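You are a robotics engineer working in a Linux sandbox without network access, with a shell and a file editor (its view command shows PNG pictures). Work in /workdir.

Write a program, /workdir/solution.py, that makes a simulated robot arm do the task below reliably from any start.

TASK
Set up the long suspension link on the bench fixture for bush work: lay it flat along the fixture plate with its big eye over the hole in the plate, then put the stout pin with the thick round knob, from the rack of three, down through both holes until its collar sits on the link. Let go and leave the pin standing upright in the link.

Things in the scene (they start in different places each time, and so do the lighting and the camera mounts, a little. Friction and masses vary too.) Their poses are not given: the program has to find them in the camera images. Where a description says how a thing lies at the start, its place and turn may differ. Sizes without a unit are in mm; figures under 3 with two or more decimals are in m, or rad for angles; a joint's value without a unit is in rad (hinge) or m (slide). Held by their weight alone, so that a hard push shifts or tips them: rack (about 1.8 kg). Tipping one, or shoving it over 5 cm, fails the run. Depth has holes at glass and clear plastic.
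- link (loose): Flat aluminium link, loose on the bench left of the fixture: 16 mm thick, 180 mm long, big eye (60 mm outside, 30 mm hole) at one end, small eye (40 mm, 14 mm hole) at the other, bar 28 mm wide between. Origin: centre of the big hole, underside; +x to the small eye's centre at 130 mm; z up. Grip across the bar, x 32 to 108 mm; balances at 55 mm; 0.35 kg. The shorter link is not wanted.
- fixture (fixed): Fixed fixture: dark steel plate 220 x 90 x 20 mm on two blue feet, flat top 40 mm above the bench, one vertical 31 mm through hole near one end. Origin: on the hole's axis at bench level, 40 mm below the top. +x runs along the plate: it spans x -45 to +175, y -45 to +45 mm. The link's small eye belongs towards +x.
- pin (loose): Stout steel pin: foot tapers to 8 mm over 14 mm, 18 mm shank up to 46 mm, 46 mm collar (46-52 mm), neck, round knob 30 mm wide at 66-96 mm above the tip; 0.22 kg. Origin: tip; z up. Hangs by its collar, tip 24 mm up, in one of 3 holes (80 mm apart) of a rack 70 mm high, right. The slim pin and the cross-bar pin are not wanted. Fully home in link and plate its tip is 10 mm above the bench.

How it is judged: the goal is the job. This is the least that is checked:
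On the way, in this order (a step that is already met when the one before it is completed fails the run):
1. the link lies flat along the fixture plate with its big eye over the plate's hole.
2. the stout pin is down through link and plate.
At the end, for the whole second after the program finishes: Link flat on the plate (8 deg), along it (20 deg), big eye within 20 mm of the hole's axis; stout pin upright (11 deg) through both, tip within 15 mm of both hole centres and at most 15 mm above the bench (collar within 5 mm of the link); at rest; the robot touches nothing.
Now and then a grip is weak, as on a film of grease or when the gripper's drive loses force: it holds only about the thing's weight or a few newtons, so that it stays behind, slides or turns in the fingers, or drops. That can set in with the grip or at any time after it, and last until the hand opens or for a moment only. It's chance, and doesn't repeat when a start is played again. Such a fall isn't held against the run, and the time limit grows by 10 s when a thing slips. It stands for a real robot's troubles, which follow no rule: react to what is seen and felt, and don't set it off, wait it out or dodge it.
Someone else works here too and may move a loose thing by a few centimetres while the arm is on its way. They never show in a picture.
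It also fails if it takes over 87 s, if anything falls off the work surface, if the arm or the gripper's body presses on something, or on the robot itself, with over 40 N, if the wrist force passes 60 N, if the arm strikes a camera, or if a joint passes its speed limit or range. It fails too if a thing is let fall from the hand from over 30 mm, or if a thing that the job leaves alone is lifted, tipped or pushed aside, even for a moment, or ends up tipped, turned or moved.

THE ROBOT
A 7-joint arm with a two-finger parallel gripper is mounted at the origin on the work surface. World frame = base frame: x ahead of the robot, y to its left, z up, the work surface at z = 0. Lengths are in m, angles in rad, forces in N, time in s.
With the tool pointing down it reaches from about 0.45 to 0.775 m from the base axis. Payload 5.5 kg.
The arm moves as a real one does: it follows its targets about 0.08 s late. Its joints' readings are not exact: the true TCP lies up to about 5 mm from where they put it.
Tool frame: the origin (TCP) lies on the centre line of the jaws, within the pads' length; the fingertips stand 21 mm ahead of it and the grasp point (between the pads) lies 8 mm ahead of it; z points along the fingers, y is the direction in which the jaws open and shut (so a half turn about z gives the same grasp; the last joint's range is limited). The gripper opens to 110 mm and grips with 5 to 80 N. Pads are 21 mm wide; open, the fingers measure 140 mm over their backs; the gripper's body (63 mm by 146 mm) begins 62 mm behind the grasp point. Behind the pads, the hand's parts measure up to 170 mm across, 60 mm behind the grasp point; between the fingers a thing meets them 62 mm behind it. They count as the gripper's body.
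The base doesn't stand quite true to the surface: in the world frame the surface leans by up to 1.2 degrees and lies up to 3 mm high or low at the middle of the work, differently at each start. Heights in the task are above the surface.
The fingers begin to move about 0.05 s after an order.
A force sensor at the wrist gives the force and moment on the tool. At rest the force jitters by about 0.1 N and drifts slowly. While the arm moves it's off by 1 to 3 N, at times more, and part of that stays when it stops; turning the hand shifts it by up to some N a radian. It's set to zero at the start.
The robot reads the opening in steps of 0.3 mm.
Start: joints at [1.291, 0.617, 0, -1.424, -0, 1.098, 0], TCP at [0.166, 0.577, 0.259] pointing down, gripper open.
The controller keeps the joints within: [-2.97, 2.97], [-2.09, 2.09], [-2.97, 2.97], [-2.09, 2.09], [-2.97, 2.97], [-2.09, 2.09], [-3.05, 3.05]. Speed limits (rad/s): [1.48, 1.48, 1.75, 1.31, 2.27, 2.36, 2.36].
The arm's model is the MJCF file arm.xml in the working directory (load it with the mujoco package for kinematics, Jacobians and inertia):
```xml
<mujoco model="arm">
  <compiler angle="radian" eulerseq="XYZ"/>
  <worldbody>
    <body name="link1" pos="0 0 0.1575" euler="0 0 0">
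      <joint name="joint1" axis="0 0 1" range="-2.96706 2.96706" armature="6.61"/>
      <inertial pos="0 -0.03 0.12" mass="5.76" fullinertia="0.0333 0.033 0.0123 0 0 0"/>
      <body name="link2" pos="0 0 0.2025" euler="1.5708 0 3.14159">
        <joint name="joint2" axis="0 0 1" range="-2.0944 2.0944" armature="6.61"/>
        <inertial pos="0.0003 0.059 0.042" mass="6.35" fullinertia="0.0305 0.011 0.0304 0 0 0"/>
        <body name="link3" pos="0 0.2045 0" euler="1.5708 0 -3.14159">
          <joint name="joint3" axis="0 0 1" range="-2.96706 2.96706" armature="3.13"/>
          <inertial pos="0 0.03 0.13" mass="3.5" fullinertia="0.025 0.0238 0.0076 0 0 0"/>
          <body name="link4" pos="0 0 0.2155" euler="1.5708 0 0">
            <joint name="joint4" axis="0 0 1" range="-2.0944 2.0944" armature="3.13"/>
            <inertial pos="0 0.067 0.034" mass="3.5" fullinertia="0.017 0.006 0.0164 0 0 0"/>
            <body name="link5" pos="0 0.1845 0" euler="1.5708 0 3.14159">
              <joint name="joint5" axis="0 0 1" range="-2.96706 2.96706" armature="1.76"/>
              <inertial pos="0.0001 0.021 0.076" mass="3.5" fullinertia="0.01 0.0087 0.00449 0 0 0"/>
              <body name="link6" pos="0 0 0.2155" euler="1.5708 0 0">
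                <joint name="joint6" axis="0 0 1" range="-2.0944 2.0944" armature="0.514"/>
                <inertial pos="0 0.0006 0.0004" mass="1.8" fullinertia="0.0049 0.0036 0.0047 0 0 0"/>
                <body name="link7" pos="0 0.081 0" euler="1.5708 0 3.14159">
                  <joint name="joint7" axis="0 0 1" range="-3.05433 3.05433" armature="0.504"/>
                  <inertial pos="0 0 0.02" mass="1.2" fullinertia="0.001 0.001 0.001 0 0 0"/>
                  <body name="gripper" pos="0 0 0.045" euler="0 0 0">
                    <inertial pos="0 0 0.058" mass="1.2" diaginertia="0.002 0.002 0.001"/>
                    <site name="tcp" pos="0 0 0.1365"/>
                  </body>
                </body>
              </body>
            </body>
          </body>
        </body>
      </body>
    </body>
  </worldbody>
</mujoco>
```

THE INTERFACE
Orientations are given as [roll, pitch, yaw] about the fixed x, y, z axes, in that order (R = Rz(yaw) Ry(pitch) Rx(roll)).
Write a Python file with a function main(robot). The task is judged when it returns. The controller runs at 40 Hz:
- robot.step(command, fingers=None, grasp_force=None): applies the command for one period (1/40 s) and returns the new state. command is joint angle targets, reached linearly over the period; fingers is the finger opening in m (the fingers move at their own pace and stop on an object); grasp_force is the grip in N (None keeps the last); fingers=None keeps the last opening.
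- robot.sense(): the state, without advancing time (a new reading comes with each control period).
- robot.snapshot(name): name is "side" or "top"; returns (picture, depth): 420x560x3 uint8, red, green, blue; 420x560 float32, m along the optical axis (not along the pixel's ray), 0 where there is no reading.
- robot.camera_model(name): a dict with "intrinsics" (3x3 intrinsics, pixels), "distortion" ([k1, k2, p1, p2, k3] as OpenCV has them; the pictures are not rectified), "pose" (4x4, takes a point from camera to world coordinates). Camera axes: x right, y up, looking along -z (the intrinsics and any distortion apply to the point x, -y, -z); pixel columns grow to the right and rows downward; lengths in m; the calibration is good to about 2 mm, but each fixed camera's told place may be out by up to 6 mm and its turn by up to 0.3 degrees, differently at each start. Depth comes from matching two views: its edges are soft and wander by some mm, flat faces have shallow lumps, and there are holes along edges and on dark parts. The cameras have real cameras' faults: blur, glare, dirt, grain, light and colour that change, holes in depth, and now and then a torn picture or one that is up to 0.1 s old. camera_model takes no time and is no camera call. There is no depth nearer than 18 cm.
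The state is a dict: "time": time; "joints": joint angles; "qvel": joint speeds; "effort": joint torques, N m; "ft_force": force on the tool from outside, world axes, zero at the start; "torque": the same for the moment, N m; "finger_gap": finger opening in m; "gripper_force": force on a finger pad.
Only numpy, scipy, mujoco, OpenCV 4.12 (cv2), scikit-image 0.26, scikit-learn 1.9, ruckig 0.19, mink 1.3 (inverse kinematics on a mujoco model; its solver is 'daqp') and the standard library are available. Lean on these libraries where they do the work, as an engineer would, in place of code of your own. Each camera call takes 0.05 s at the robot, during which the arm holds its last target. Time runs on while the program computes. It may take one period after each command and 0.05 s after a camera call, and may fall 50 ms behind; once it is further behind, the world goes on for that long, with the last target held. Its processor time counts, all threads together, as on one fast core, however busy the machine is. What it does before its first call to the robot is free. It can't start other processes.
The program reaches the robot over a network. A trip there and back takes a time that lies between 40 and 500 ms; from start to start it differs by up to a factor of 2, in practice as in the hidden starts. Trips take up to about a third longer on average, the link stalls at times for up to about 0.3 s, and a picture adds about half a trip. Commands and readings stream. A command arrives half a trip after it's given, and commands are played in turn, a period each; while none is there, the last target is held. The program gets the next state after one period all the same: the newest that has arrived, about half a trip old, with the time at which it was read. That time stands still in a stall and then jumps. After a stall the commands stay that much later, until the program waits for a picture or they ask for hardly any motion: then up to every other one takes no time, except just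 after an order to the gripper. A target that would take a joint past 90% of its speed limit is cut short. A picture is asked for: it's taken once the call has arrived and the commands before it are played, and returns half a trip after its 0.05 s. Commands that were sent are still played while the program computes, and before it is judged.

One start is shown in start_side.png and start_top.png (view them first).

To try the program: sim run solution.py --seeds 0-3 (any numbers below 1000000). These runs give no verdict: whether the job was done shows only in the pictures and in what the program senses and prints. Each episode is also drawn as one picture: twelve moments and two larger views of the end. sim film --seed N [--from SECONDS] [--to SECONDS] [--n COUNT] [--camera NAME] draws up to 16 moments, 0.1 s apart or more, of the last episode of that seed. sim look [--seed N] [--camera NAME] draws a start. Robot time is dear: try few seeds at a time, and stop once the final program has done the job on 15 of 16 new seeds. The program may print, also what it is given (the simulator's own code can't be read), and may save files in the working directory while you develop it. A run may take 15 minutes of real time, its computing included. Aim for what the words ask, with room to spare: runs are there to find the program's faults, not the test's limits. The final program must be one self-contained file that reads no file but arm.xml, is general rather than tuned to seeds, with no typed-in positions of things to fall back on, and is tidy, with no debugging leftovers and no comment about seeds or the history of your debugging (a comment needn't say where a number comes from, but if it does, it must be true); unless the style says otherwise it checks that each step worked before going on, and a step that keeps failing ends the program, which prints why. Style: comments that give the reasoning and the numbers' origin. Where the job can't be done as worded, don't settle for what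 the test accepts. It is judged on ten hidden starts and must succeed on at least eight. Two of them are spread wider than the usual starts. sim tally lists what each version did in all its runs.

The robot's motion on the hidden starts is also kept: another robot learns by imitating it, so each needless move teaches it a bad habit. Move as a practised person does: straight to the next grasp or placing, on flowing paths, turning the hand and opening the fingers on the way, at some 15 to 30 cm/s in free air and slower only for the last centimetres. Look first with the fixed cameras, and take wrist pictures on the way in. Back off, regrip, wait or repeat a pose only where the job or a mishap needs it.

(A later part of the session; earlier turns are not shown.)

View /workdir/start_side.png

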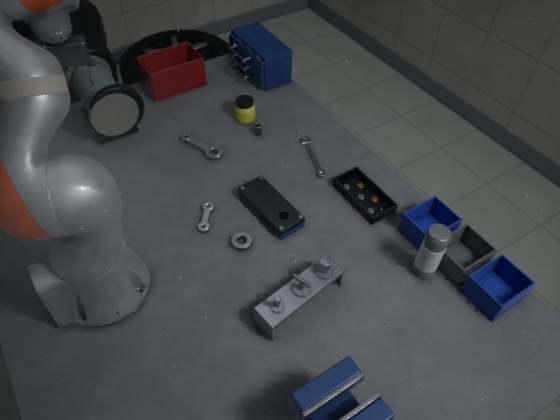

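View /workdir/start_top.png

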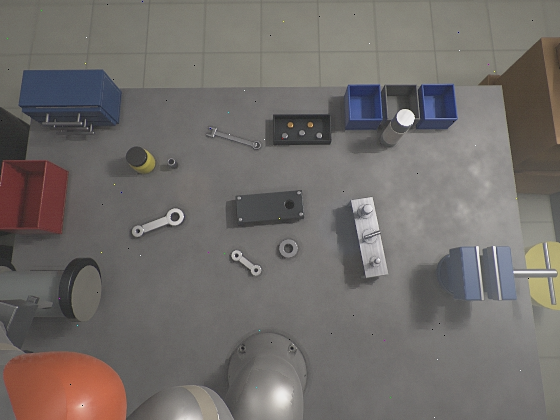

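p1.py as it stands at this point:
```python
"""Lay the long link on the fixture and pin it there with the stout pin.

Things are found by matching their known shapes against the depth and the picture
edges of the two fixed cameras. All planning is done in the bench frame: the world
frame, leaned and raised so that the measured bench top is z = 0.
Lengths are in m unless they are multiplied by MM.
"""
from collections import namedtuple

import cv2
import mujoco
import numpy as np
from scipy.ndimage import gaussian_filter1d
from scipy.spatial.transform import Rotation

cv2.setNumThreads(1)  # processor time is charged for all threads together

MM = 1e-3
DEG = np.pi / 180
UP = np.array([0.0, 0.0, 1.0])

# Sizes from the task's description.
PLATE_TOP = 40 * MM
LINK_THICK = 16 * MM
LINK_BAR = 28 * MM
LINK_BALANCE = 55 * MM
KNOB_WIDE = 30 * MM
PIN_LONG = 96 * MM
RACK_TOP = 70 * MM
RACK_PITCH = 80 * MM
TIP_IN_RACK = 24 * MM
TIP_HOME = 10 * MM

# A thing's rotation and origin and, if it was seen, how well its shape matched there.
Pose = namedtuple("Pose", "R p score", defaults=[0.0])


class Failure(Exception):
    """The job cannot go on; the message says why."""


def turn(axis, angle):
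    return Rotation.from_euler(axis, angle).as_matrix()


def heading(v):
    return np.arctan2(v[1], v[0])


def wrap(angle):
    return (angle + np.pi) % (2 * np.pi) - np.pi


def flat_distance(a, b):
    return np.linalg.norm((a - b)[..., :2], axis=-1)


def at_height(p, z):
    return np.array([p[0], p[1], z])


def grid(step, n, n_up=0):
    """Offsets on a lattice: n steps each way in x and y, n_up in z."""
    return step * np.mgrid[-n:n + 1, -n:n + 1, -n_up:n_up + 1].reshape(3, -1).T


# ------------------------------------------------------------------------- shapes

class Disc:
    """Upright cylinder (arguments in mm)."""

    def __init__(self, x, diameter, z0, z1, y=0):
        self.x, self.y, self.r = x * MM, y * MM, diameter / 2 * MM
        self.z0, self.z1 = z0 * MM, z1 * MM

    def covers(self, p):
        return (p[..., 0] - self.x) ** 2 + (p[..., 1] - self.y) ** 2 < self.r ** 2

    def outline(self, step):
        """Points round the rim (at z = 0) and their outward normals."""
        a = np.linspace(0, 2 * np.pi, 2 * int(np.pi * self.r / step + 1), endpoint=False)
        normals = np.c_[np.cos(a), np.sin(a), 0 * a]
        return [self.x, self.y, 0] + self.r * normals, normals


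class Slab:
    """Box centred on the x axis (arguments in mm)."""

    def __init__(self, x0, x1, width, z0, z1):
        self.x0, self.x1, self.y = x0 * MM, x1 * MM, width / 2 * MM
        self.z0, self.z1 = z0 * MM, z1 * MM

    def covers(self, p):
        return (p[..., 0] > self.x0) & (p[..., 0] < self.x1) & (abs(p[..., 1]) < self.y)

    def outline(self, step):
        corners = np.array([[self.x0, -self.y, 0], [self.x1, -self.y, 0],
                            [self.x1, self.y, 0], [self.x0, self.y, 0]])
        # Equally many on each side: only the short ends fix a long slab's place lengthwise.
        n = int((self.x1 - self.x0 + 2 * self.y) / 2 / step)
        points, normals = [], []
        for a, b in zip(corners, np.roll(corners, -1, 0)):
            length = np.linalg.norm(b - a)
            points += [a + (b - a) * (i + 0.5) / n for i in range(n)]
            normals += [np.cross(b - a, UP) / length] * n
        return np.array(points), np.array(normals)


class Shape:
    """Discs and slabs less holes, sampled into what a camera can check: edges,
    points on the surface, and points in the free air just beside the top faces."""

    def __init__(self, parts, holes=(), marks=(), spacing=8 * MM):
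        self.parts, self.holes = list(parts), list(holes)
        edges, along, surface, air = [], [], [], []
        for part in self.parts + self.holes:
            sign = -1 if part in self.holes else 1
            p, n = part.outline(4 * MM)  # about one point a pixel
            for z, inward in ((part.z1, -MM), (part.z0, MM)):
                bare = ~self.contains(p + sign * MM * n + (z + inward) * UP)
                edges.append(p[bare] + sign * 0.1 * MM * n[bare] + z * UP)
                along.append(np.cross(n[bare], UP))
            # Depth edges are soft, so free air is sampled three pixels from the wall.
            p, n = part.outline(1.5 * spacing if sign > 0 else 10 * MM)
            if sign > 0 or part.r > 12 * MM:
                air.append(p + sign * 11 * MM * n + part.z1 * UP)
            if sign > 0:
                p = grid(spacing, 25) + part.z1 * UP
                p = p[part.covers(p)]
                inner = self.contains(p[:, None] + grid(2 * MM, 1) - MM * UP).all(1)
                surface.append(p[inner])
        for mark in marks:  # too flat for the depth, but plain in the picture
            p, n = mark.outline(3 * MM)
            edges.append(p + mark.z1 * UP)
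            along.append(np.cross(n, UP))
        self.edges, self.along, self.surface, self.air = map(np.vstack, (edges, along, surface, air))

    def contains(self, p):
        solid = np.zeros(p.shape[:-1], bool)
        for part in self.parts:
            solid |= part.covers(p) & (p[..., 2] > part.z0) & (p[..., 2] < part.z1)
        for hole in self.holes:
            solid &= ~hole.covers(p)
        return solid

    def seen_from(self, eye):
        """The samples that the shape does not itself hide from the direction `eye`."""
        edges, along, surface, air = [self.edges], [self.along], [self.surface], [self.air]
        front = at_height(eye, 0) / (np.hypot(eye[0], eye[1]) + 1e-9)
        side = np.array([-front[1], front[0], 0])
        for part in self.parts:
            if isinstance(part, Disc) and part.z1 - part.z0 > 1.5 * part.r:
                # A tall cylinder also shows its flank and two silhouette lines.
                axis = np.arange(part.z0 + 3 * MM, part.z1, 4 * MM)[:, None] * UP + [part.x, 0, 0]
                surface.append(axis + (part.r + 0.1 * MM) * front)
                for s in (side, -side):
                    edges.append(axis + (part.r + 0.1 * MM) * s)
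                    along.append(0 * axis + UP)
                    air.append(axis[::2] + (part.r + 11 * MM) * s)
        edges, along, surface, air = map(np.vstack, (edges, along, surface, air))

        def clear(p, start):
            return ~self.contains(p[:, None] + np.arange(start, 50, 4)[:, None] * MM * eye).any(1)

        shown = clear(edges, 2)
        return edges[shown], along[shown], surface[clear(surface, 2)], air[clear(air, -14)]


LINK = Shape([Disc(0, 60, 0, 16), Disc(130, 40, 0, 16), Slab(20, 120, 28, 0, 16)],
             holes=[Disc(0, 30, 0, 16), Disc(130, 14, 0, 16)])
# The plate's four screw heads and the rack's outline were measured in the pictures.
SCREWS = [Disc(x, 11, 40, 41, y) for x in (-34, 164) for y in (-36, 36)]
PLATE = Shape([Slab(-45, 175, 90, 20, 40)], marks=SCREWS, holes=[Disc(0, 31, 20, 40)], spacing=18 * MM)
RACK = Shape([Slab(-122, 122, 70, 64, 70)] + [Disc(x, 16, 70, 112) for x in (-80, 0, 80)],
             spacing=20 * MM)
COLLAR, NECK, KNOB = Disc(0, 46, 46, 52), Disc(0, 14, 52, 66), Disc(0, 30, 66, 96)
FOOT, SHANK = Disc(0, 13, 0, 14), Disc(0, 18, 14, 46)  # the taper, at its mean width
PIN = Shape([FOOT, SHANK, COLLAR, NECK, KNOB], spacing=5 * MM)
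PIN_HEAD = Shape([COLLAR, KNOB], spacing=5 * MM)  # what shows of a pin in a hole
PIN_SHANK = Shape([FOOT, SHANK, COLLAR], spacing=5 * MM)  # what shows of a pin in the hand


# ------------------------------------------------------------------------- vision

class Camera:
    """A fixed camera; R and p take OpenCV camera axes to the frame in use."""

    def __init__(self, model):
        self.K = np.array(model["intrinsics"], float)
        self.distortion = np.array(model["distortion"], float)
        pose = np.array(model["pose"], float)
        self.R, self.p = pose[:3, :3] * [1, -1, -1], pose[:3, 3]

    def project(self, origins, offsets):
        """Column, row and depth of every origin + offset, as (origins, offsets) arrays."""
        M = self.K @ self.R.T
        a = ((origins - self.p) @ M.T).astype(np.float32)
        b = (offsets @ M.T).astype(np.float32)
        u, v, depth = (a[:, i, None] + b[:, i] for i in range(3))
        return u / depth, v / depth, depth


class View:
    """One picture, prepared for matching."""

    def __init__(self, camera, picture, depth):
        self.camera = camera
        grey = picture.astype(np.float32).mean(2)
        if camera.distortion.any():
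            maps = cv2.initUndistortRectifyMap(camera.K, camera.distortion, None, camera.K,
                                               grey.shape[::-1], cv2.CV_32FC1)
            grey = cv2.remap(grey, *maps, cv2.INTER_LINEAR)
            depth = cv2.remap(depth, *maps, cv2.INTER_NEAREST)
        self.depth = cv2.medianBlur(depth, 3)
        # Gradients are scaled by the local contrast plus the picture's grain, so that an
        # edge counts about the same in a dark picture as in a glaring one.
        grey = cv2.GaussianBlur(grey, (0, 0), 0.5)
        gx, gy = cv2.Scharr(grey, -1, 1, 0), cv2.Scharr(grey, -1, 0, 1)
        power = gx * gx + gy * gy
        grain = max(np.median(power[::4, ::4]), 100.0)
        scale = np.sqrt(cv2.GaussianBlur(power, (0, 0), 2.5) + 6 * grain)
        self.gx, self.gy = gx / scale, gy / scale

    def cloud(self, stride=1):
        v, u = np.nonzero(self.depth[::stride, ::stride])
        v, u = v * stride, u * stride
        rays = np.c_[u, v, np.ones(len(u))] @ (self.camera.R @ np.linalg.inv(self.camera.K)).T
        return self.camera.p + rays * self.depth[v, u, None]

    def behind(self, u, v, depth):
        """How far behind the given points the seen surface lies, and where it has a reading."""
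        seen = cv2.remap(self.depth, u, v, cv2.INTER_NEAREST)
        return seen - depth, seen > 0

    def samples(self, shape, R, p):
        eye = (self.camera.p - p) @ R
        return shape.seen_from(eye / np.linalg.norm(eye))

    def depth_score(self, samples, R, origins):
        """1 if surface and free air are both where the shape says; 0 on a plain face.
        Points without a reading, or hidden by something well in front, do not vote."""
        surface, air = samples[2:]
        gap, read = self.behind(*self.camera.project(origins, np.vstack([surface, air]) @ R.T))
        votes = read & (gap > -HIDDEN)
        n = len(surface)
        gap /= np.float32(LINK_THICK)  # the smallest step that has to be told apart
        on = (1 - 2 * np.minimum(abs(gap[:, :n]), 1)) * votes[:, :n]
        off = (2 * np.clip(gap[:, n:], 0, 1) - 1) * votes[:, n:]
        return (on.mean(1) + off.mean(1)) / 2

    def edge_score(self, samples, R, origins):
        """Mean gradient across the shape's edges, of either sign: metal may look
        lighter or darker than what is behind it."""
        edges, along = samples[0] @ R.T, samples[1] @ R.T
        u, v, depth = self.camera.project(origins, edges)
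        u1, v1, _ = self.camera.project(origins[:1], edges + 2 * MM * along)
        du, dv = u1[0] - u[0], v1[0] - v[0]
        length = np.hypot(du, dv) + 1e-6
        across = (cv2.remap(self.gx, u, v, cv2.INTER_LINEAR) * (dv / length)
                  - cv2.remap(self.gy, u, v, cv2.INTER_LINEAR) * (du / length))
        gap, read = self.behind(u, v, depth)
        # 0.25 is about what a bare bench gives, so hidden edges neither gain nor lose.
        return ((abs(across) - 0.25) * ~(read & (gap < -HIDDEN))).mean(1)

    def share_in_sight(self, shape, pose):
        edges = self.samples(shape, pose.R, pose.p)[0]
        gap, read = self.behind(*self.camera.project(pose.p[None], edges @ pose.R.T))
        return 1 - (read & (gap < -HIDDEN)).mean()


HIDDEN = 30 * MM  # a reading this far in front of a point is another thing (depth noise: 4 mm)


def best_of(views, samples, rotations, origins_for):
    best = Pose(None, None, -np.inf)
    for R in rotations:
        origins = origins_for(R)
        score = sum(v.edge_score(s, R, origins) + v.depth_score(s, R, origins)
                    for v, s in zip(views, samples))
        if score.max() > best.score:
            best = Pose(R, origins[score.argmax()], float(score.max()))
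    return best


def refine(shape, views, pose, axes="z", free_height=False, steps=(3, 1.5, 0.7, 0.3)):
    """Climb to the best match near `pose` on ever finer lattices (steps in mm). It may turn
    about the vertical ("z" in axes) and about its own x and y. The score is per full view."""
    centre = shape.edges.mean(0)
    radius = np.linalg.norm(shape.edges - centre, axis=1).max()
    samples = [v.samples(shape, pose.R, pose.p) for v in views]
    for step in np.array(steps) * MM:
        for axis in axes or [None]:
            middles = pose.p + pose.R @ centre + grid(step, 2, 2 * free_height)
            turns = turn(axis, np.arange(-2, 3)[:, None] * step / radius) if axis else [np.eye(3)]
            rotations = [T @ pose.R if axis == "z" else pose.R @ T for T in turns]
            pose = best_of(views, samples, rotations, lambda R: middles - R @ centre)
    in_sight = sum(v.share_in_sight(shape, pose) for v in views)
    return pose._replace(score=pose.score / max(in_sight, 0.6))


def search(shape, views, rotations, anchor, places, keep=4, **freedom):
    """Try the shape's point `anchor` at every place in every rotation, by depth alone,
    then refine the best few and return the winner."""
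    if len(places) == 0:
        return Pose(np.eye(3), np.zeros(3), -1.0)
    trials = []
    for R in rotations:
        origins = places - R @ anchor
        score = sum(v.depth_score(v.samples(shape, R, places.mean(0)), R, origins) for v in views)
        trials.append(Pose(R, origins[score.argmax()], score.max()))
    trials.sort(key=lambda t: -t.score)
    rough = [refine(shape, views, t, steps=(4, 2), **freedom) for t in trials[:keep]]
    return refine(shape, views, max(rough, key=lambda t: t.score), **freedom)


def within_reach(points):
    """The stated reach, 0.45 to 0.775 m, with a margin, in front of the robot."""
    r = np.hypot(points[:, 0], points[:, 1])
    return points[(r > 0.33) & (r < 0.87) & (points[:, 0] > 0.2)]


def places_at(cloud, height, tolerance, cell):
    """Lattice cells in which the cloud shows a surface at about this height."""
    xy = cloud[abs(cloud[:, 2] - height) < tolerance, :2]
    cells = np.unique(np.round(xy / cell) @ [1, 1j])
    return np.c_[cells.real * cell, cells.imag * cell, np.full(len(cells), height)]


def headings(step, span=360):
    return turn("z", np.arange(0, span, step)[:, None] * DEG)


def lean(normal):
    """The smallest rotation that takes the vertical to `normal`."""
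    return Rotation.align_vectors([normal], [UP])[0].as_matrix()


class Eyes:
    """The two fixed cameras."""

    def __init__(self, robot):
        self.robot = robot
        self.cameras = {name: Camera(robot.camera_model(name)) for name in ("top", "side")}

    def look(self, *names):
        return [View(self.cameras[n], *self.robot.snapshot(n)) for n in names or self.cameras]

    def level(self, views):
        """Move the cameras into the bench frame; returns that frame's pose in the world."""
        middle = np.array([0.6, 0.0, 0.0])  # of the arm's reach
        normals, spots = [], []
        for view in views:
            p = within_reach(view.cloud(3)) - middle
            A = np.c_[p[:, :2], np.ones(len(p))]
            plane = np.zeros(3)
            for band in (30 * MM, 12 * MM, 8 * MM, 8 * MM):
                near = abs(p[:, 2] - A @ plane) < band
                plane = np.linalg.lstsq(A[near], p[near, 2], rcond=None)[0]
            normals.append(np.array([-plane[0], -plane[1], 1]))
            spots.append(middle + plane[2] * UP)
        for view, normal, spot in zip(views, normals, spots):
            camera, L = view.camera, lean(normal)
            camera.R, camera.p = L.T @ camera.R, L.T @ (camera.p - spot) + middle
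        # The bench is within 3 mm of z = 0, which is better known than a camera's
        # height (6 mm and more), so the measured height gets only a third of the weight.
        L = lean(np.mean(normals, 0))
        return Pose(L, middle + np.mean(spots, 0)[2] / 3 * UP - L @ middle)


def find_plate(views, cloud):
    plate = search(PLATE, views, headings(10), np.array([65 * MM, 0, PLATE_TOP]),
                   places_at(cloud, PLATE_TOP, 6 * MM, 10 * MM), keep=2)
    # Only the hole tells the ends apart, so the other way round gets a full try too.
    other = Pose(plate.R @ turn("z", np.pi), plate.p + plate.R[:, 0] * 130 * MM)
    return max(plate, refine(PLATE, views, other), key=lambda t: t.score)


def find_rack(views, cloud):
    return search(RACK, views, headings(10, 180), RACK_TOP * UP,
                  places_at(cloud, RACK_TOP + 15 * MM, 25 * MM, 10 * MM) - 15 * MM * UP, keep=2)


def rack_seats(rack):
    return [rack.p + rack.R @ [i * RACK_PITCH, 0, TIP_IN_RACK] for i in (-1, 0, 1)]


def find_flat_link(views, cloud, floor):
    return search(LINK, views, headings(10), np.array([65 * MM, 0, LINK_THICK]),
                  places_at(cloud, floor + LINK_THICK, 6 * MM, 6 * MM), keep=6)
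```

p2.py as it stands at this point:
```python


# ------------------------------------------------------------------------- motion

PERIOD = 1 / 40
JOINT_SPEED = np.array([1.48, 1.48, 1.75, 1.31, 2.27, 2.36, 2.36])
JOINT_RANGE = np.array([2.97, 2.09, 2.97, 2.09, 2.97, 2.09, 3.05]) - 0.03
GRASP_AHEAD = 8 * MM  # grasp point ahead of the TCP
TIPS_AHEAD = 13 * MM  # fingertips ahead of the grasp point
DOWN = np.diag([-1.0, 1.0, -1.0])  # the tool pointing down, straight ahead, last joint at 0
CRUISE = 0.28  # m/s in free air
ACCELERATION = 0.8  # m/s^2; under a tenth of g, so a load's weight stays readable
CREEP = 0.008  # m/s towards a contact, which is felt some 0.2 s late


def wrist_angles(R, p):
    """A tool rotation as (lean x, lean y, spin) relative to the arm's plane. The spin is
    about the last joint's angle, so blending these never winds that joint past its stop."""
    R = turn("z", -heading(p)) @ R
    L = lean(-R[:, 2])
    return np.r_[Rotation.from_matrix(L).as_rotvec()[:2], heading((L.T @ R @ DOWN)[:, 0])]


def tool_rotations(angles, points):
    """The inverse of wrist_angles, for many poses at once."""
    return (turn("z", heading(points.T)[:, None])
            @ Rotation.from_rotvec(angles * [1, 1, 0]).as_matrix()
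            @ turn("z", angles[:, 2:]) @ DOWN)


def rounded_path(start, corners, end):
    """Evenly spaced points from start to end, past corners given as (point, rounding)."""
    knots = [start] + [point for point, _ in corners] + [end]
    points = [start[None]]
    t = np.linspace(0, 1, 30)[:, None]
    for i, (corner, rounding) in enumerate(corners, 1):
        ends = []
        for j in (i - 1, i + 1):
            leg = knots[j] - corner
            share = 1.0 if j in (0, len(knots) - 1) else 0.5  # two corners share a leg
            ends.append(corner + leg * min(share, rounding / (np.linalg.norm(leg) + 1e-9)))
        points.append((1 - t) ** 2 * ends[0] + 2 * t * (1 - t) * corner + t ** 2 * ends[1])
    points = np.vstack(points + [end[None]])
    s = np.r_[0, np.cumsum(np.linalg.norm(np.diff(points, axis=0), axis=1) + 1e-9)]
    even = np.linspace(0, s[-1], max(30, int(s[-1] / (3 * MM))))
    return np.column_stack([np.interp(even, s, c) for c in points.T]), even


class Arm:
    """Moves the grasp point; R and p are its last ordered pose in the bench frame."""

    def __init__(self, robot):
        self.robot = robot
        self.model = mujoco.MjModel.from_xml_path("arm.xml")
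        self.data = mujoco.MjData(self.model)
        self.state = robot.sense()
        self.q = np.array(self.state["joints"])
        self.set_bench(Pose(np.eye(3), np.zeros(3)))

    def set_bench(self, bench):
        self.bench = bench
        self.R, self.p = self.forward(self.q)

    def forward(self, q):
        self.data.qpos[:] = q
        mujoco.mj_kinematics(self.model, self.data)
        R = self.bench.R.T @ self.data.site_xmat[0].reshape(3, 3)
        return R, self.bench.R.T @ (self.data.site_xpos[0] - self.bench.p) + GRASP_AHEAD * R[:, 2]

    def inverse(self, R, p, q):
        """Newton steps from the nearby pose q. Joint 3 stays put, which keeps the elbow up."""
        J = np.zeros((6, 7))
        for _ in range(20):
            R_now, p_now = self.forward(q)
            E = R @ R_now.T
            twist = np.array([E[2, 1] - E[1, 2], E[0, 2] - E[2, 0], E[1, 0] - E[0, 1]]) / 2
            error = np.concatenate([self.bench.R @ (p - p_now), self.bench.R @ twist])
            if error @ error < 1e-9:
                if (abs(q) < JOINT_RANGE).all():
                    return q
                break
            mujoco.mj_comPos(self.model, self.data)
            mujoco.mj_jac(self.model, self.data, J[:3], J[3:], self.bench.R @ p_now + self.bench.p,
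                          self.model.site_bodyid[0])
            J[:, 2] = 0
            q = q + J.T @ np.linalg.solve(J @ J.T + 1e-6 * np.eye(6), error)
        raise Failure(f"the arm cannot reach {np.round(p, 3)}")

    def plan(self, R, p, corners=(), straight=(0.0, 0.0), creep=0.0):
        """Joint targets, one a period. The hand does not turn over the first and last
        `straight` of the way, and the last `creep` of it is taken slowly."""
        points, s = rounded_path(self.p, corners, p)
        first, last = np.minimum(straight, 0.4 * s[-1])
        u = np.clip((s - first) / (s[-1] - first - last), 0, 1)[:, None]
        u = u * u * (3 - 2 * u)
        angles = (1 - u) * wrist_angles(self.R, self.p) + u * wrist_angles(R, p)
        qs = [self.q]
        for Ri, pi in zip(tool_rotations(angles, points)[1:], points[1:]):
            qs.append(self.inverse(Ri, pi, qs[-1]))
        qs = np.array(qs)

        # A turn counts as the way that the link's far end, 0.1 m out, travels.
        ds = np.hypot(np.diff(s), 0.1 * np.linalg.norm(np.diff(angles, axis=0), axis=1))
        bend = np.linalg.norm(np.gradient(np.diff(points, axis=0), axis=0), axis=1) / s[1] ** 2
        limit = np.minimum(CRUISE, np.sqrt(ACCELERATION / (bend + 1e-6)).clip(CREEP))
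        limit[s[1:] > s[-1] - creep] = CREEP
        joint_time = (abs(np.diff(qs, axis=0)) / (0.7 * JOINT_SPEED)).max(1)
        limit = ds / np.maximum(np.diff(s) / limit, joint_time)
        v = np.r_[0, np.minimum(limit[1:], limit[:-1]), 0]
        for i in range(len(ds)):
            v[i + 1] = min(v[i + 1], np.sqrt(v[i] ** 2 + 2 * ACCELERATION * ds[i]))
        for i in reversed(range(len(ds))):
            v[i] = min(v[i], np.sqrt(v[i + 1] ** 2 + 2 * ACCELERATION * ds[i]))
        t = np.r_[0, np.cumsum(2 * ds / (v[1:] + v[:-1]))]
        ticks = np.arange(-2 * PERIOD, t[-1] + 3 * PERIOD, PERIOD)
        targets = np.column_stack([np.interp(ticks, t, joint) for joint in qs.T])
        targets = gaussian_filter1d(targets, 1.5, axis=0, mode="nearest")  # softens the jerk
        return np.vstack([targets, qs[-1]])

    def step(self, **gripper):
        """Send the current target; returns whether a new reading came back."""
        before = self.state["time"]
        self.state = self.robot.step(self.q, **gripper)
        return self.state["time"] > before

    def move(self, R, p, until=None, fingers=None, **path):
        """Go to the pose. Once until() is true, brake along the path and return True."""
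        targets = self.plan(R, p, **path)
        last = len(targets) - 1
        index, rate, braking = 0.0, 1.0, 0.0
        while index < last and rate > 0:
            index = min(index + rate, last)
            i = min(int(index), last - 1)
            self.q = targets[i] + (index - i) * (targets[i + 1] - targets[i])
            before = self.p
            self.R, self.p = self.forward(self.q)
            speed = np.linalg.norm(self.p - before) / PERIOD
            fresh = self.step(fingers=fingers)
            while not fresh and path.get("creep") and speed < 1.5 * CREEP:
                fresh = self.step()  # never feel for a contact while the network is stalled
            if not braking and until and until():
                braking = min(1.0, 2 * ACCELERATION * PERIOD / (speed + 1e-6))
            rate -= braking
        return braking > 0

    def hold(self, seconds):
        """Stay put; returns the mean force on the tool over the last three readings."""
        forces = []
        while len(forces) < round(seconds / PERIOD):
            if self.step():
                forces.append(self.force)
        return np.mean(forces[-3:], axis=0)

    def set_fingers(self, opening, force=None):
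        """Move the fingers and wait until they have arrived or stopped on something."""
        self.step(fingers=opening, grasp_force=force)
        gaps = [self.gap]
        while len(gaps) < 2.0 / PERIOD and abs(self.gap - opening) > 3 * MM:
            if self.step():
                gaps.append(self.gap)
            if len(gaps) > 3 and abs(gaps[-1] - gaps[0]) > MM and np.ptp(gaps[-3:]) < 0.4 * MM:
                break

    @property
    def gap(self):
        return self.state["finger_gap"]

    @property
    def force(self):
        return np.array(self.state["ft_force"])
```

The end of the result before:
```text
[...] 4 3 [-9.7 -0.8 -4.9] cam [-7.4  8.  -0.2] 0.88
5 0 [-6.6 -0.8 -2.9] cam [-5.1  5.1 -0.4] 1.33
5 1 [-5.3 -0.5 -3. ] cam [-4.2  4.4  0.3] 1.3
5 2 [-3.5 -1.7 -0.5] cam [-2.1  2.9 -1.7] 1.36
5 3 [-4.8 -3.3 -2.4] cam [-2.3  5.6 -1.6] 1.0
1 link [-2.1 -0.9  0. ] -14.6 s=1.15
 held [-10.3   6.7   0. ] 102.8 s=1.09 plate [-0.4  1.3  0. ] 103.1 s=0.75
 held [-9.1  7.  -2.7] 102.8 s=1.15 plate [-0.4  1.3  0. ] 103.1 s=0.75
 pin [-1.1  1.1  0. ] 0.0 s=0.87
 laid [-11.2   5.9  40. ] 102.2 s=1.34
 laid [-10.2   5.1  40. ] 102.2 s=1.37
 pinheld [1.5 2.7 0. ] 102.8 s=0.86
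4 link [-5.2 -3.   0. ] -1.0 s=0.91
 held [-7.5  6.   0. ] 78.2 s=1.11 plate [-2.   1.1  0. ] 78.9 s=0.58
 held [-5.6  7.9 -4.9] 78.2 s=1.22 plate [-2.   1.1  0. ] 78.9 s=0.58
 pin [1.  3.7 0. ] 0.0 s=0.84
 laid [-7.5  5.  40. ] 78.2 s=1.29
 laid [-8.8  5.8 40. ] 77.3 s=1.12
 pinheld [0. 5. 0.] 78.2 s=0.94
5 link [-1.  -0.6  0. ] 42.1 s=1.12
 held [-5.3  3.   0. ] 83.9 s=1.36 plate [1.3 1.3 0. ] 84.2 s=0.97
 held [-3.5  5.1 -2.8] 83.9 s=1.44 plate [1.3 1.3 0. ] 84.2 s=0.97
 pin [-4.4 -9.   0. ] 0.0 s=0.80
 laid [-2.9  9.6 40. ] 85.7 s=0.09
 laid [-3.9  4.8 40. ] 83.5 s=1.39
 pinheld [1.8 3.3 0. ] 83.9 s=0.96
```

```bash
cd /workdir; python - <<'E'
s=open('p1.py').read()
s=s.replace("from scipy.spatial.transform","from scipy.spatial import KDTree\nfrom scipy.spatial.transform")
s=s.replace('''edges of the two fixed cameras. All planning is done in the bench frame: the world
frame, leaned and raised so that the measured bench top is z = 0.
Lengths are in m unless they are multiplied by MM.
''','''edges of the two fixed cameras. Cameras and arm disagree by up to a centimetre, more
than the pin's 6 mm of play, and things may be moved or slip. So the hand stops for one
look just short of each grasp and each placing; that look finds both the thing and the
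gripper's body, and the last few centimetres are aimed by the difference.

All planning is done in the bench frame: the world frame, leaned and raised so that the
measured bench top is z = 0. Lengths are in m unless they are multiplied by MM.
''')
s=s.replace('''

def turn(axis''','''

class Mishap(Exception):
    """A step went wrong, but can be tried again after a fresh look."""


def turn(axis''',1)
s=s.replace('''HIDDEN = 30 * MM  # a reading this far in front of a point is another thing (depth noise: 4 mm)


''','')
s=s.replace('''- vision

''','''- vision

HIDDEN = 30 * MM  # a reading this far in front of a point is another thing (depth noise: 4 mm)
# Match scores: a shape in its true place gets about 0.8 (poor light) to 1.8, bare bench 0.
LIKELY = 0.55  # enough for a thing that is about where it is expected
SURE = 0.9  # enough for a thing that could be anywhere


''')
s=s.replace('''what shows of a pin in the hand
''','''what shows of a pin in the hand
# The gripper's housing above the grasp point, inside its rounded edges, as measured in pictures.
HOUSING = Shape([Slab(-23, 23, 144, 64, 132.5)], spacing=12 * MM)
''')
s=s.replace("RACK = Shape([Slab(-122, 122, 70, 64, 70)] + [Disc(x, 16, 70, 112) for x in (-80, 0, 80)],\n             spacing=20 * MM)","STUBS = [Disc(x, 16, 70, 112) for x in (-80, 0, 80)]  # stand for any of the three pins\nRACK = Shape([Slab(-122, 122, 70, 64, 70)] + STUBS, spacing=20 * MM)")
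s=s.replace("marks=SCREWS, holes=[Disc(0, 31, 20, 40)], spacing","holes=[Disc(0, 31, 20, 40)], marks=SCREWS,\n              spacing")
s=s.replace('''    def behind(self''','''    def hide(self, corners):
        """Count the outline of a convex body as hidden; the depth alone misses thin ones."""
        u, v, _ = self.camera.project(np.zeros((1, 3)), corners)
        hull = cv2.convexHull(np.c_[u[0], v[0]].round().astype(np.int32))
        cv2.fillConvexPoly(self.depth, hull, MM)  # a reading right at the lens

    def behind(self''')
s=s.replace('''def within_reach(''','''def relocate(shape, views, pose):
    """Find a thing again that may have been pushed by up to 50 mm and turned by 30 degrees."""
    centre = shape.edges.mean(0)
    middles = pose.p + pose.R @ centre + grid(5 * MM, 10)
    samples = [[part[::2] for part in v.samples(shape, pose.R, pose.p)] for v in views]
    rotations = turn("z", np.arange(-30, 31, 6)[:, None] * DEG) @ pose.R
    elsewhere = best_of(views, samples, rotations, lambda R: middles - R @ centre)
    return best_match(refine(shape, views, start) for start in (pose, elsewhere))


def find_in_hand(shape, view, expected, hand):
    """Where a held thing is. A change of height looks much like a shift towards the camera,
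    so a thing counts as slid down or turned only if that fits clearly better."""
    firm = refine(shape, [view], expected, axes="")
    samples = [view.samples(shape, expected.R, expected.p)]
    slides = np.mgrid[-24:25:3, :1, -6:25:3].reshape(3, -1).T * MM @ hand.R.T
    turns = Rotation.from_rotvec(np.arange(-20, 21, 4)[:, None] * DEG * hand.R[:, 1]).as_matrix()
    pivot = (hand.p - expected.p) @ expected.R
    slipped = best_of([view], samples, turns @ expected.R, lambda R: hand.p - R @ pivot + slides)
    slipped = refine(shape, [view], slipped, axes="", steps=(1, 0.4))
    return slipped if slipped.score > firm.score + 0.2 else firm


def within_reach(''')
s=s.replace('''def best_of(''','''def best_match(poses):
    return max(poses, key=lambda pose: pose.score)


def best_of(''')
s=s.replace("max(rough, key=lambda t: t.score)","best_match(rough)").replace("max(plate, refine(PLATE, views, other), key=lambda t: t.score)","best_match([plate, refine(PLATE, views, other)])")
s=s[:s.index("def find_flat_link")]+'''def find_racked_pin(views, rack):
    """Of the three pins, the one whose head best matches the thick round knob."""
    return best_match(refine(PIN_HEAD, views, Pose(np.eye(3), seat), axes="", steps=(1.5, 0.7, 0.3))
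                      for seat in rack_seats(rack))


def find_flat_link(views, cloud, floor=0.0):
    return search(LINK, views, headings(10), np.array([65 * MM, 0, LINK_THICK]),
                  places_at(cloud, floor + LINK_THICK, 6 * MM, 6 * MM), keep=6)


def find_fallen_link(views, cloud):
    """Flat on the bench or on the plate, or else leaning on something."""
    flat = best_match(find_flat_link(views, cloud, floor) for floor in (0.0, PLATE_TOP))
    free = dict(axes="zyx", free_height=True)
    leaning = refine(LINK, views, flat, **free)
    if leaning.score < 1.3:
        tilts = np.array([(15, 0), (-15, 0), (28, 0), (-28, 0), (10, 25), (10, -25), (-10, 25),
                          (-10, -25)]) * DEG
        rotations = [R @ T for R in headings(15) for T in turn("yx", tilts)]
        leaning = best_match([leaning, search(LINK, views, rotations,
                                              np.array([65 * MM, 0, LINK_THICK]),
                                              thin_out(cloud, 7 * MM), **free)])
    return leaning if leaning.score > flat.score + 0.15 else flat


def find_fallen_pin(views, cloud):
    """Lying down, or caught at a slant. Its weight is at the knob end, so on a flat
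    face it rests on collar and knob with its axis 100 degrees from upright."""
    rotations = [R @ turn("y", tilt * DEG) for R in headings(20) for tilt in (20, 45, 70, 100, 125)]
    return search(PIN, views, rotations, (KNOB.z0 + KNOB.z1) / 2 * UP,
                  thin_out(cloud, 6 * MM) - KNOB.r * UP, keep=6, axes="yx", free_height=True)


def thin_out(points, cell):
    """The mean point of each cube that holds at least two; lone points are noise."""
    keys = np.floor(points / cell).astype(np.int64) @ [1, 1 << 12, 1 << 24]
    _, index, count = np.unique(keys, return_inverse=True, return_counts=True)
    means = np.column_stack([np.bincount(index, c) for c in points.T]) / count[:, None]
    return means[count >= 2]


def standing_points(views):
    """What stands on the bench. Soft depth edges leave points in mid-air;
    those that another camera sees straight through are dropped."""
    kept = []
    for view in views:
        p = view.cloud()
        r = np.hypot(p[:, 0], p[:, 1])
        # Above the depth noise, below the forearm, and outside the robot's base.
        p = p[(p[:, 2] > 10 * MM) & (p[:, 2] < 0.3) & (r > 0.25) & (r < 1.0) & (p[:, 0] > 0.1)]
        for other in views:
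            if other is not view and len(p):
                gap, _ = other.behind(*other.camera.project(p[:32000], np.zeros((1, 3))))
                p = np.vstack([p[:32000][gap[:, 0] < HIDDEN], p[32000:]])  # remap's size limit
        kept.append(p)
    return np.vstack(kept)
'''
open('p1.py','w').write(s)

s=open('p2.py').read()
s=s.replace("CREEP = 0.008  # m/s towards a contact, which is felt some 0.2 s late","""# Hard contact builds up about 30 N per mm (measured) and is answered a network trip late.
CREEP = 0.010  # m/s
TOUCH = 4.5  # N; just over the 1 to 3 N by which the moving sensor is off""")
s=s.replace("share = 1.0 if j in (0, len(knots) - 1) else 0.5  # two corners share a leg","shared = 0 < j <= len(corners) and corners[j - 1][1] > 0\n            share = 0.5 if shared else 1.0  # two rounded corners get half a leg each")
s=s.replace("straight=(0.0, 0.0), creep=0.0):","straight=(0.0, 0.0), slow=()):")
s=s.replace('''        """Joint targets, one a period. The hand does not turn over the first and last
        `straight` of the way, and the last `creep` of it is taken slowly."""
        points, s = rounded_path(self.p, corners, p)
        first, last = np.minimum(straight, 0.4 * s[-1])
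        u = np.clip((s - first) / (s[-1] - first - last), 0, 1)[:, None]
        u = u * u * (3 - 2 * u)
        angles = (1 - u) * wrist_angles(self.R, self.p) + u * wrist_angles(R, p)
''','''        """Joint targets, one a period. `slow` lists (distance from the end, speed) pairs."""
        points, angles, s = self.route(R, p, corners, straight)
''')
s=s.replace('''    def plan(self''','''    def can_reach(self, R, p):
        """Whether the pose is within the joints' ranges, with the wrist well bent."""
        q = np.array([heading(p), 0.7, 0, -1.5, 0, 0.9, 0])  # mid-reach, tool down
        R0, p0 = self.forward(q)
        u = np.linspace(0.2, 1, 5)[:, None]
        points = (1 - u) * p0 + u * p
        try:
            for Ri, pi in zip(tool_rotations(u * wrist_angles(R, p), points), points):
                q = self.inverse(Ri, pi, q)
        except Failure:
            return False
        return q[5] > 0.2 and abs(q[6]) < JOINT_RANGE[6] - 0.1

    def route(self, R, p, corners, straight):
        """Points, wrist angles and distances along the way to a pose.
        The hand does not turn over the first and last `straight` of it."""
        points, s = rounded_path(self.p, corners, p)
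        first, last = np.minimum(straight, 0.4 * s[-1])
        u = np.clip((s - first) / (s[-1] - first - last), 0, 1)[:, None]
        u = u * u * (3 - 2 * u)
        return points, (1 - u) * wrist_angles(self.R, self.p) + u * wrist_angles(R, p), s

    def plan(self''').replace("R0, p0 = self.forward(q)","p0 = self.forward(q)[1]")
s=s.replace("        limit[s[1:] > s[-1] - creep] = CREEP\n","        for distance, speed in slow:\n            limit = np.where(s[:-1] > s[-1] - distance, np.minimum(limit, speed), limit)\n")
s=s.replace("max(30, int(","max(50, int(")
a=s.index("    def move(self");b=s.index("    @property")
s=s[:a]+'''    def move(self, R, p, until=None, fingers=None, **path):
        """Go to the pose. Once until() is true, brake along the path and return True."""
        targets = self.plan(R, p, **path)
        last = len(targets) - 1
        index, rate, braking = 0.0, 1.0, False
        while index < last and rate > 0:
            index = min(index + rate, last)
            i = min(int(index), last - 1)
            self.q = targets[i] + (index - i) * (targets[i + 1] - targets[i])
            self.step(fingers=fingers)
            braking = braking or bool(until and until())
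            rate -= braking * PERIOD / 0.2  # to a stop in 0.2 s
        self.R, self.p = self.forward(self.q)
        return braking

    def feel(self, R, p, **path):
        """Go to the pose, but stop where something pushes back from below.
        Returns that force, or None if there was no contact."""
        targets = self.plan(R, p, **path)
        self.step()
        at_rest, contact, stale = self.force, None, 0
        for self.q in targets:
            stale = 0 if self.step() else stale + 1
            while stale > 1 and np.abs(self.q - targets[-1]).max() < 0.03:
                stale = 0 if self.step() else stale  # no last centimetre while the network stalls
            if (self.force - at_rest)[2] > TOUCH:
                contact = self.force - at_rest
                # The targets run ahead of the arm: take them back to where it touched.
                self.q = np.array(self.state["joints"])
                self.step()
                break
        self.R, self.p = self.forward(self.q)
        return contact

    def wait(self, seconds):
        for _ in range(round(seconds / PERIOD)):
            self.step()

    def close(self, force):
        """Shut the fingers and wait until they have stopped."""
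        self.step(fingers=0.0, grasp_force=force)
        gaps = [self.gap]
        while len(gaps) < 1.5 / PERIOD:
            if self.step():
                gaps.append(self.gap)
            if gaps[-1] < gaps[0] - 2 * MM and np.ptp(gaps[-3:]) < 0.4 * MM:
                break

    def open(self, opening):
        """Open the fingers and wait until they are most of the way there."""
        for _ in range(round(1.5 / PERIOD)):
            self.step(fingers=opening, grasp_force=FIRM_GRIP)
            if self.gap > opening - 8 * MM:
                return
        raise Failure("the fingers do not open")

'''+s[b:]
s=s.replace('''is off
''','''is off
FIRM_GRIP = 40  # N, for carrying: over ten times the link's weight
LIGHT_GRIP = 10  # N, for setting down: a blocked thing slides before the wrist is overloaded
''',1)
s=s.replace('''    def forward(self''','''    def seen_at(self, p):
        """Shift the arm's frame so that its grasp point is where the camera saw it."""
        self.set_bench(Pose(self.bench.R, self.bench.p - self.bench.R @ (p - self.p)))

    def forward(self''')
s+='''
    @property
    def pose(self):
        return Pose(self.R, self.p)
'''
open('p2.py','w').write(s)
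E
cat > p3.py <<'E'


# ---------------------------------------------------------------------- clearance

def compose(a, b):
    return Pose(a.R @ b.R, a.p + a.R @ b.p)


def invert(a):
    return Pose(a.R.T, -a.R.T @ a.p)


class Box(namedtuple("Box", "pose half")):
    """A box given by the pose of its centre and its half sizes."""

    @classmethod
    def between(cls, low, high):
        """From two opposite corners, in mm."""
        low, high = np.array(low) * MM, np.array(high) * MM
        return cls(Pose(np.eye(3), (low + high) / 2), abs(high - low) / 2)

    def placed(self, pose):
        return Box(compose(pose, self.pose), self.half)

    def corners(self):
        signs = np.mgrid[-1:2:2, -1:2:2, -1:2:2].reshape(3, -1).T
        return self.pose.p + (signs * self.half) @ self.pose.R.T

    def distance(self, points):
        """Negative inside."""
        d = abs((points - self.pose.p) @ self.pose.R) - self.half
        return np.linalg.norm(d.clip(0), axis=1) + d.max(1).clip(None, 0)


LINK_BOXES = [Box.between((-30, -30, 0), (30, 30, 16)), Box.between((30, -20, 0), (150, 20, 16))]
PIN_BOXES = [Box.between((-9, -9, 0), (9, 9, 46)), Box.between((-20, -20, 46), (20, 20, 96))]
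RACK_BOX = Box.between((-122, -35, 0), (122, 35, 125))
BODY_BOX = Box.between((-32, -73, -145), (32, 73, -60))
WRIST_BOXES = [Box.between((-48, -48, -200), (48, 48, -145)),  # estimated from the pictures
               Box.between((-70, -70, -350), (70, 70, -200))]


def hand_boxes(opening):
    """Fingers (21 mm wide, 15 mm thick), body and wrist about the grasp point, in tool axes."""
    y = opening / 2 / MM
    fingers = [Box.between((-10.5, s * y, -62), (10.5, s * (y + 15), 13)) for s in (1, -1)]
    return fingers + [BODY_BOX] + WRIST_BOXES


def apart_from(points, boxes, pose, margin=12 * MM):
    """Which points do not belong to the thing made of these boxes."""
    return np.all([box.placed(pose).distance(points) > margin for box in boxes], axis=0)


def clearance(points, boxes, pose):
    """The least distance from the boxes to the points, counted up to 50 mm."""
    least = 50 * MM
    for box in boxes:
        box = box.placed(pose)
        extent = abs(box.pose.R) @ box.half + least
        near = points[points[:, 2] > box.pose.p[2] - extent[2]]
        near = near[(abs(near - box.pose.p) < extent).all(1)]
        if len(near):
            least = min(least, box.distance(near).min())
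    return least


# ------------------------------------------------------------------------ the job

OPENING = 60 * MM  # 15 mm to spare on each side of bar or knob
NARROW_OPENING = 44 * MM  # for tight places
STAND_OFF = 50 * MM  # the look before a grasp is taken this far short of it
# Fingertips 6 mm above the link's underside: 10 mm of bar is gripped, and the bench is safe.
LINK_GRIP_HEIGHT = TIPS_AHEAD + 6 * MM
PIN_GRIP_HEIGHT = 82 * MM  # the pads cover the middle of the knob
# The 18 mm shank passes holes of 30 and 31 mm that are up to 12 mm apart; half of that is used.
EYE_TOLERANCE = 6 * MM
ROOM = 22 * MM  # clearance wanted in passing: camera error, arm error and as much again
MAX_MISHAPS = 6


def backed_off(hand, distance=STAND_OFF):
    return Pose(hand.R, hand.p - distance * hand.R[:, 2])


def raised(pose, height):
    return Pose(pose.R, pose.p + height * UP)


def tilt_of(pose):
    return np.arccos(np.clip(pose.R[2, 2], -1, 1))


class Job:
    def __init__(self, robot):
        self.arm, self.eyes = Arm(robot), Eyes(robot)
        self.plate = self.rack = self.link = self.pin = None  # last known poses
        self.seat = None  # the pin's own place, in the rack's frame
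        self.fixed = None  # points on everything but the link and the pin
        self.hand_fixes = 0  # how often the hand's height has been measured
        self.lost = None  # "link" or "pin" when its pose is no longer known

    def run(self):
        self.survey()
        for _ in range(MAX_MISHAPS):
            try:
                if self.lost:
                    self.find_lost()
                if not self.link_in_place():
                    self.lay_link(self.pick_link())
                self.set_pin(self.pick_pin())
                return
            except Mishap as mishap:
                reason = str(mishap)
                print(f"At {self.arm.state['time']:.1f} s: {reason}.")
        raise Failure(f"{MAX_MISHAPS} tries went wrong, the last because {reason}")

    # Looking

    def survey(self):
        """Find everything from the start pose, where the arm hides none of it."""
        views = top, side = self.eyes.look()
        self.arm.set_bench(self.eyes.level(views))
        for _ in range(3):  # a picture may be torn
            from_top = find_plate([top], within_reach(np.vstack([v.cloud(2) for v in views])))
            from_side = refine(PLATE, [side], from_top, steps=(6, 3, 1.5, 0.7, 0.3))
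            if min(from_top.score, from_side.score) > LIKELY:
                # The plate is the landmark on which the two cameras are made to agree.
                half = (from_top.p - from_side.p) / 2
                top.camera.p, side.camera.p = top.camera.p - half, side.camera.p + half
                self.plate = refine(PLATE, views, Pose(from_top.R, from_top.p - half))
                points = standing_points(views)
                self.rack = find_rack(views, within_reach(points))
                self.pin = find_racked_pin(views, self.rack)
                left = points[points[:, 1] > self.plate.p[1]]
                self.link = find_flat_link(views, within_reach(left))
                if min(self.rack.score, self.pin.score) > LIKELY and self.link.score > SURE:
                    break
            views = top, side = self.eyes.look()
        else:
            raise Failure("fixture, link, rack and pin were not all found in the pictures")
        self.seat = compose(invert(self.rack), self.pin)
        points = thin_out(points, 10 * MM)
        self.fixed = points[apart_from(points, LINK_BOXES, self.link)
                            & apart_from(points, PIN_BOXES, self.pin, 8 * MM)
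                            & apart_from(points, hand_boxes(self.arm.gap), self.arm.pose)]

    def look(self, *names, loaded=False):
        """Pictures with the hand at rest and blanked out, the side one last. The side picture
        also shows where the hand is as that camera sees it, which corrects the arm's frame."""
        arm = self.arm
        arm.wait(0.05)  # the arm follows its targets late
        for _ in range(2):
            views = self.eyes.look(*names)
            side = views[-1:]
            seen = Pose(arm.R @ DOWN, arm.p)
            if not loaded:
                # Height is the noisiest part, so it is averaged over the looks; under
                # load it is left alone, so that a thing goes down as far as it came up.
                seen = refine(HOUSING, side, seen, axes="", free_height=True, steps=(4, 2, 1, 0.5))
                rise = (seen.p - arm.p)[2] / (1.5 + min(self.hand_fixes, 1))
                seen = Pose(seen.R, at_height(seen.p, arm.p[2] + rise))
            seen = refine(HOUSING, side, seen, axes="", steps=(2, 1, 0.5))
            if seen.score > LIKELY:
                arm.seen_at(seen.p)
                self.hand_fixes += 1
                break
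        for view in views:
            for finger in hand_boxes(arm.gap)[:2]:
                view.hide(finger.placed(arm.pose).corners())
        return views

    def find_lost(self):
        """Look for a thing that slipped or was not where expected: from where the hand is,
        and failing that with the arm swung aside, out of both cameras' way."""
        arm, name = self.arm, self.lost
        arm.open(OPENING)
        where = arm.p
        for swing in (None, 40 * DEG, -40 * DEG):
            if swing is not None:
                p = turn("z", heading(where) + swing) @ [0.55, 0, 0.3]
                spin = wrist_angles(arm.R, arm.p) * [0, 0, 1]
                self.travel(Pose(tool_rotations(spin[None], p[None])[0], p), rise=30 * MM, drop=0)
            found = self.seek(name)
            for _ in range(8):  # it may still be rolling: two looks have to agree
                before, found = found, self.seek(name)
                if max(before.score, found.score) < SURE:
                    break
                if found.score > SURE and np.linalg.norm(found.p - before.p) < 5 * MM:
                    setattr(self, name, found)
                    self.lost = None
                    return
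        raise Failure(f"the {name} cannot be found at rest")

    def seek(self, name):
        views = self.look()
        points = standing_points(views)
        points = points[(flat_distance(points, self.plate.p) < 0.7) & (points[:, 2] < 0.16)
                        & apart_from(points, hand_boxes(self.arm.gap), self.arm.pose)]
        new = points[KDTree(self.fixed).query(points, distance_upper_bound=11 * MM)[0] > 11 * MM]
        if name == "link":
            return find_fallen_link(views, new)
        self.check_link(views)
        # A pin that slid out over a hole stands in that hole.
        standing = best_match(refine(PIN_HEAD, views, Pose(np.eye(3), p), axes="")
                              for p in (compose(self.rack, self.seat).p, self.pin_home()))
        fallen = find_fallen_pin(views, new[apart_from(new, LINK_BOXES, self.link, 6 * MM)])
        if standing.score > max(LIKELY, fallen.score - 0.2):
            return standing._replace(score=np.inf)
        return fallen

    def check_link(self, views):
        """Update the laid link's pose, provided that enough of it is in sight."""
        if sum(view.share_in_sight(LINK, self.link) for view in views) > 0.55:
            link = relocate(LINK, views, self.link)
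            if link.score > LIKELY:
                self.link = link
            else:
                return False
        return True

    def link_in_place(self):
        link, plate = self.link, self.plate
        return (flat_distance(link.p, plate.p) < EYE_TOLERANCE
                and abs(link.p[2] - PLATE_TOP) < 6 * MM and tilt_of(link) < 5 * DEG
                and link.R[:, 0] @ plate.R[:, 0] > np.cos(8 * DEG))

    def pin_home(self):
        """Midway between the two holes' centres, where the pin has most play."""
        return at_height((self.link.p + self.plate.p) / 2, TIP_HOME)

    # Moving

    def obstacles(self, *things):
        """Points on everything fixed and on the named loose things."""
        shapes = {"link": (LINK, self.link), "pin": (PIN, self.pin)}
        return np.vstack([self.fixed] + [pose.p + shape.edges[::3] @ pose.R.T
                                         for shape, pose in map(shapes.get, things)])

    def travel(self, goal, rise=0.0, drop=20 * MM, load=(), avoid=("link", "pin"), **move):
        """One flowing move over the lowest arch that clears everything. It begins with
        `rise` straight up and comes down on the goal from at least `drop` above it."""
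        arm = self.arm
        points = self.obstacles(*avoid)
        points = points[flat_distance(points, (arm.p + goal.p) / 2)
                        < flat_distance(arm.p, goal.p) / 2 + 0.35]
        boxes = hand_boxes(move.get("fingers") or arm.gap) + list(load)
        start = arm.p + rise * UP
        # Close to either end there need be no more room than there is at that end.
        room_at = [clearance(points, boxes, end) - 3 * MM for end in (Pose(arm.R, start), goal)]
        lifts = np.array([0, 20, 40, 70, 100, 140, 190]) * MM
        best = None
        for up, down in sorted(((a, b) for a in lifts for b in lifts), key=sum):
            first = start + (up + (25 * MM if rise else 0)) * UP
            last = goal.p + (drop + down) * UP
            corners = [(start, 0), (first, 0.1 if first[2] > start[2] else 0), (last, 0.12)]
            path, angles, s = arm.route(goal.R, goal.p, corners, (rise, 0))
            check = np.flatnonzero(s > rise)[::5]
            lack = 0.0
            for R, p in zip(tool_rotations(angles[check], path[check]), path[check]):
                need = min(ROOM, room_at[0] + 0.2 * flat_distance(p, start),
                           room_at[1] + 0.2 * flat_distance(p, goal.p))
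                lack = max(lack, need - clearance(points, boxes, Pose(R, p)))
                if best and lack > best[0] - MM:
                    break
            else:
                best = lack, corners
            if best[0] < 2 * MM:
                break
        return arm.move(goal.R, goal.p, corners=best[1], straight=(rise, 0), **move)

    def effort(self, grasp, placing, opening, avoid):
        """How awkward a grasp and its placing are: radians of wrist turn, plus one for each
        3 mm that the hand is short of room. Infinite if the arm cannot do it."""
        ends = (grasp, placing)
        if not all(self.arm.can_reach(*e[:2]) for e in (*ends, backed_off(grasp), raised(placing, 0.1))):
            return np.inf
        boxes, points = hand_boxes(opening), self.obstacles(*avoid)
        if min(box.placed(e).corners()[:, 2].min() for box in boxes[2:] for e in ends) < 15 * MM:
            return np.inf
        # At the placing the fingers are meant to be next to the plate.
        room = min(clearance(points, boxes[:2], grasp) + 10 * MM,
                   *(clearance(points, boxes[2:], e) for e in ends))
        angles = [wrist_angles(e.R, e.p) for e in (self.arm.pose, *ends)]
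        return (np.linalg.norm(np.diff(angles, axis=0), axis=1).sum()
                + max(0, ROOM - room) / (3 * MM) + (opening < OPENING))

    def grip(self, name, grasp, opening, width):
        """From the stand-off to the grasp; returns the thing's pose in the hand."""
        arm = self.arm
        above = backed_off(grasp)
        turning = np.linalg.norm(wrist_angles(*above[:2]) - wrist_angles(arm.R, arm.p))
        arm.step(fingers=opening)
        if np.linalg.norm(above.p - arm.p) > 60 * MM or turning > 35 * DEG:
            self.travel(above, drop=0, fingers=opening)
        # Any sideways correction is over before the fingertips come level with the thing.
        level = 30 * MM if name == "pin" else 18 * MM
        lined_up = backed_off(grasp, level).p
        corners = [(above.p if flat_distance(above.p, arm.p) > 15 * MM else (above.p + lined_up) / 2,
                    STAND_OFF), (lined_up, 0)]
        slow = [(3 * MM, CREEP)] if name == "link" or tilt_of(self.pin) > 60 * DEG else []
        arm.feel(grasp.R, grasp.p, corners=corners, straight=(0, level), slow=slow)
        problem = f"the fingers met something above the {name}"
        if np.linalg.norm(arm.p - grasp.p) < 6 * MM:
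            arm.close(FIRM_GRIP)
            if abs(arm.gap - width) < 2.5 * MM:
                held = compose(invert(arm.pose), getattr(self, name))
                return held
            problem = f"the fingers shut to {arm.gap / MM:.0f} mm on the {name}"
            arm.open(opening)
        arm.move(*backed_off(arm.pose)[:2])
        self.lost = name
        raise Mishap(problem)

    def carry(self, name, held, goal, rise):
        """Take the held thing to the goal; the fingers shutting shows that it has gone."""
        boxes, other = (LINK_BOXES, "pin") if name == "link" else (PIN_BOXES, "link")
        self.travel(goal, rise, load=[box.placed(held) for box in boxes], avoid=[other],
                    until=self.hand_empty)
        self.check_grip(name)

    def hand_empty(self):
        return self.arm.gap < 22 * MM  # bar and knob are 28 and 30 mm wide

    def check_grip(self, name):
        if self.hand_empty():
            self.lost = name
            raise Mishap(f"the {name} slipped out of the fingers")

    # The link

    def link_grasp(self):
        """Across the bar, at the balance point unless something is in the way there."""
        target = raised(self.plate, PLATE_TOP)
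        options = []
        for x in (LINK_BALANCE, 45 * MM, 70 * MM, 90 * MM):
            for half_turn in (0, np.pi):
                grip = Pose(turn("z", half_turn) @ DOWN, np.array([x, 0, LINK_GRIP_HEIGHT]))
                grasp = compose(self.link, grip)
                for opening in (OPENING, NARROW_OPENING):
                    cost = self.effort(grasp, compose(target, grip), opening, ["pin"])
                    options.append((cost + abs(x - LINK_BALANCE) / (8 * MM), grasp, opening))
        cost, grasp, opening = min(options, key=lambda option: option[0])
        if cost == np.inf:
            raise Failure("the link lies out of reach")
        return grasp, opening

    def pick_link(self):
        grasp, opening = self.link_grasp()
        self.travel(backed_off(grasp), fingers=opening)
        for _ in range(2):
            link = relocate(LINK, self.look(), self.link)
            if link.score > LIKELY:
                self.link = link
                return self.grip("link", *self.link_grasp(), LINK_BAR)
        self.lost = "link"
        raise Mishap("the link is no longer where it was seen")

    def lay_link(self, held):
        arm = self.arm
        target = raised(self.plate, PLATE_TOP)
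        placing = compose(target, invert(held))
        self.carry("link", held, raised(placing, 15 * MM), rise=15 * MM)
        for _ in range(2):
            view, = self.look("side", loaded=True)
            seen = find_in_hand(LINK, view, compose(arm.pose, held), arm.pose)
            self.check_grip("link")
            if seen.score > LIKELY:
                break
        else:
            seen = compose(arm.pose, held)  # lay it as it was gripped; it is checked afterwards
        # A link that has turned in the fingers is levelled by the plate, about the grasp point.
        pivot = (arm.p - seen.p) @ seen.R
        p = target.p + target.R @ pivot
        doubt = 3 * MM + abs(p[2] - placing.p[2])
        arm.step(grasp_force=LIGHT_GRIP)
        contact = arm.feel(placing.R, p - 2 * doubt * UP, slow=[(3 * doubt, CREEP)],
                           corners=[(at_height(p, min(arm.p[2], p[2] + 8 * MM)), 5 * MM)])
        self.check_grip("link")
        arm.open(OPENING)
        self.link = target
        if contact is None:
            arm.move(*backed_off(arm.pose)[:2])
            self.lost = "link"
            raise Mishap("the link was not felt to meet the plate")

    # The pin

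    def pin_grasps(self, pin):
        """Hand poses on the knob. An upright pin is taken from above with the jaws any way
        round. A fallen one is taken with the hand leaning part of the way towards its axis,
        and leans the rest of the way when the pin is stood up."""
        axis, tilt = pin.R[:, 2], tilt_of(pin)
        p = pin.p + PIN_GRIP_HEIGHT * axis
        if tilt < 6 * DEG:
            return [Pose(R @ DOWN, p) for R in headings(15)]
        grasps = []
        for slant in {min(tilt, limit * DEG) for limit in (30, 40, 50)}:
            # The fingertips' lower corner has to stay 5 mm off the bench.
            lowest = TIPS_AHEAD * np.cos(slant) + 10.5 * MM * np.sin(slant) + 5 * MM
            R = turn("z", heading(axis)) @ turn("y", slant)
            grasps += [Pose(R @ H @ DOWN, at_height(p, max(p[2], lowest))) for H in headings(180)]
        return grasps

    def pin_placing(self, held, grasp, tip):
        """The easiest hand pose that stands the held pin with its tip at `tip`, and its effort."""
        upright = lean(grasp.R @ held.R[:, 2]).T @ grasp.R @ held.R
        options = []
        for angle in sorted(range(-150, 181, 30), key=abs):
            placing = compose(Pose(turn("z", angle * DEG) @ upright, tip), invert(held))
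            options.append((self.effort(grasp, placing, OPENING, ["link"])
                            + self.screening(placing), placing))
        return min(options, key=lambda option: option[0])

    def screening(self, hand):
        """A cost for putting a finger or the body between the side camera and the pin."""
        sight = self.eyes.cameras["side"].p - hand.p
        x, y, z = sight @ hand.R / np.linalg.norm(sight)
        return 4 * y * y + 20 * max(0, -z - 0.85)
E
echo
```

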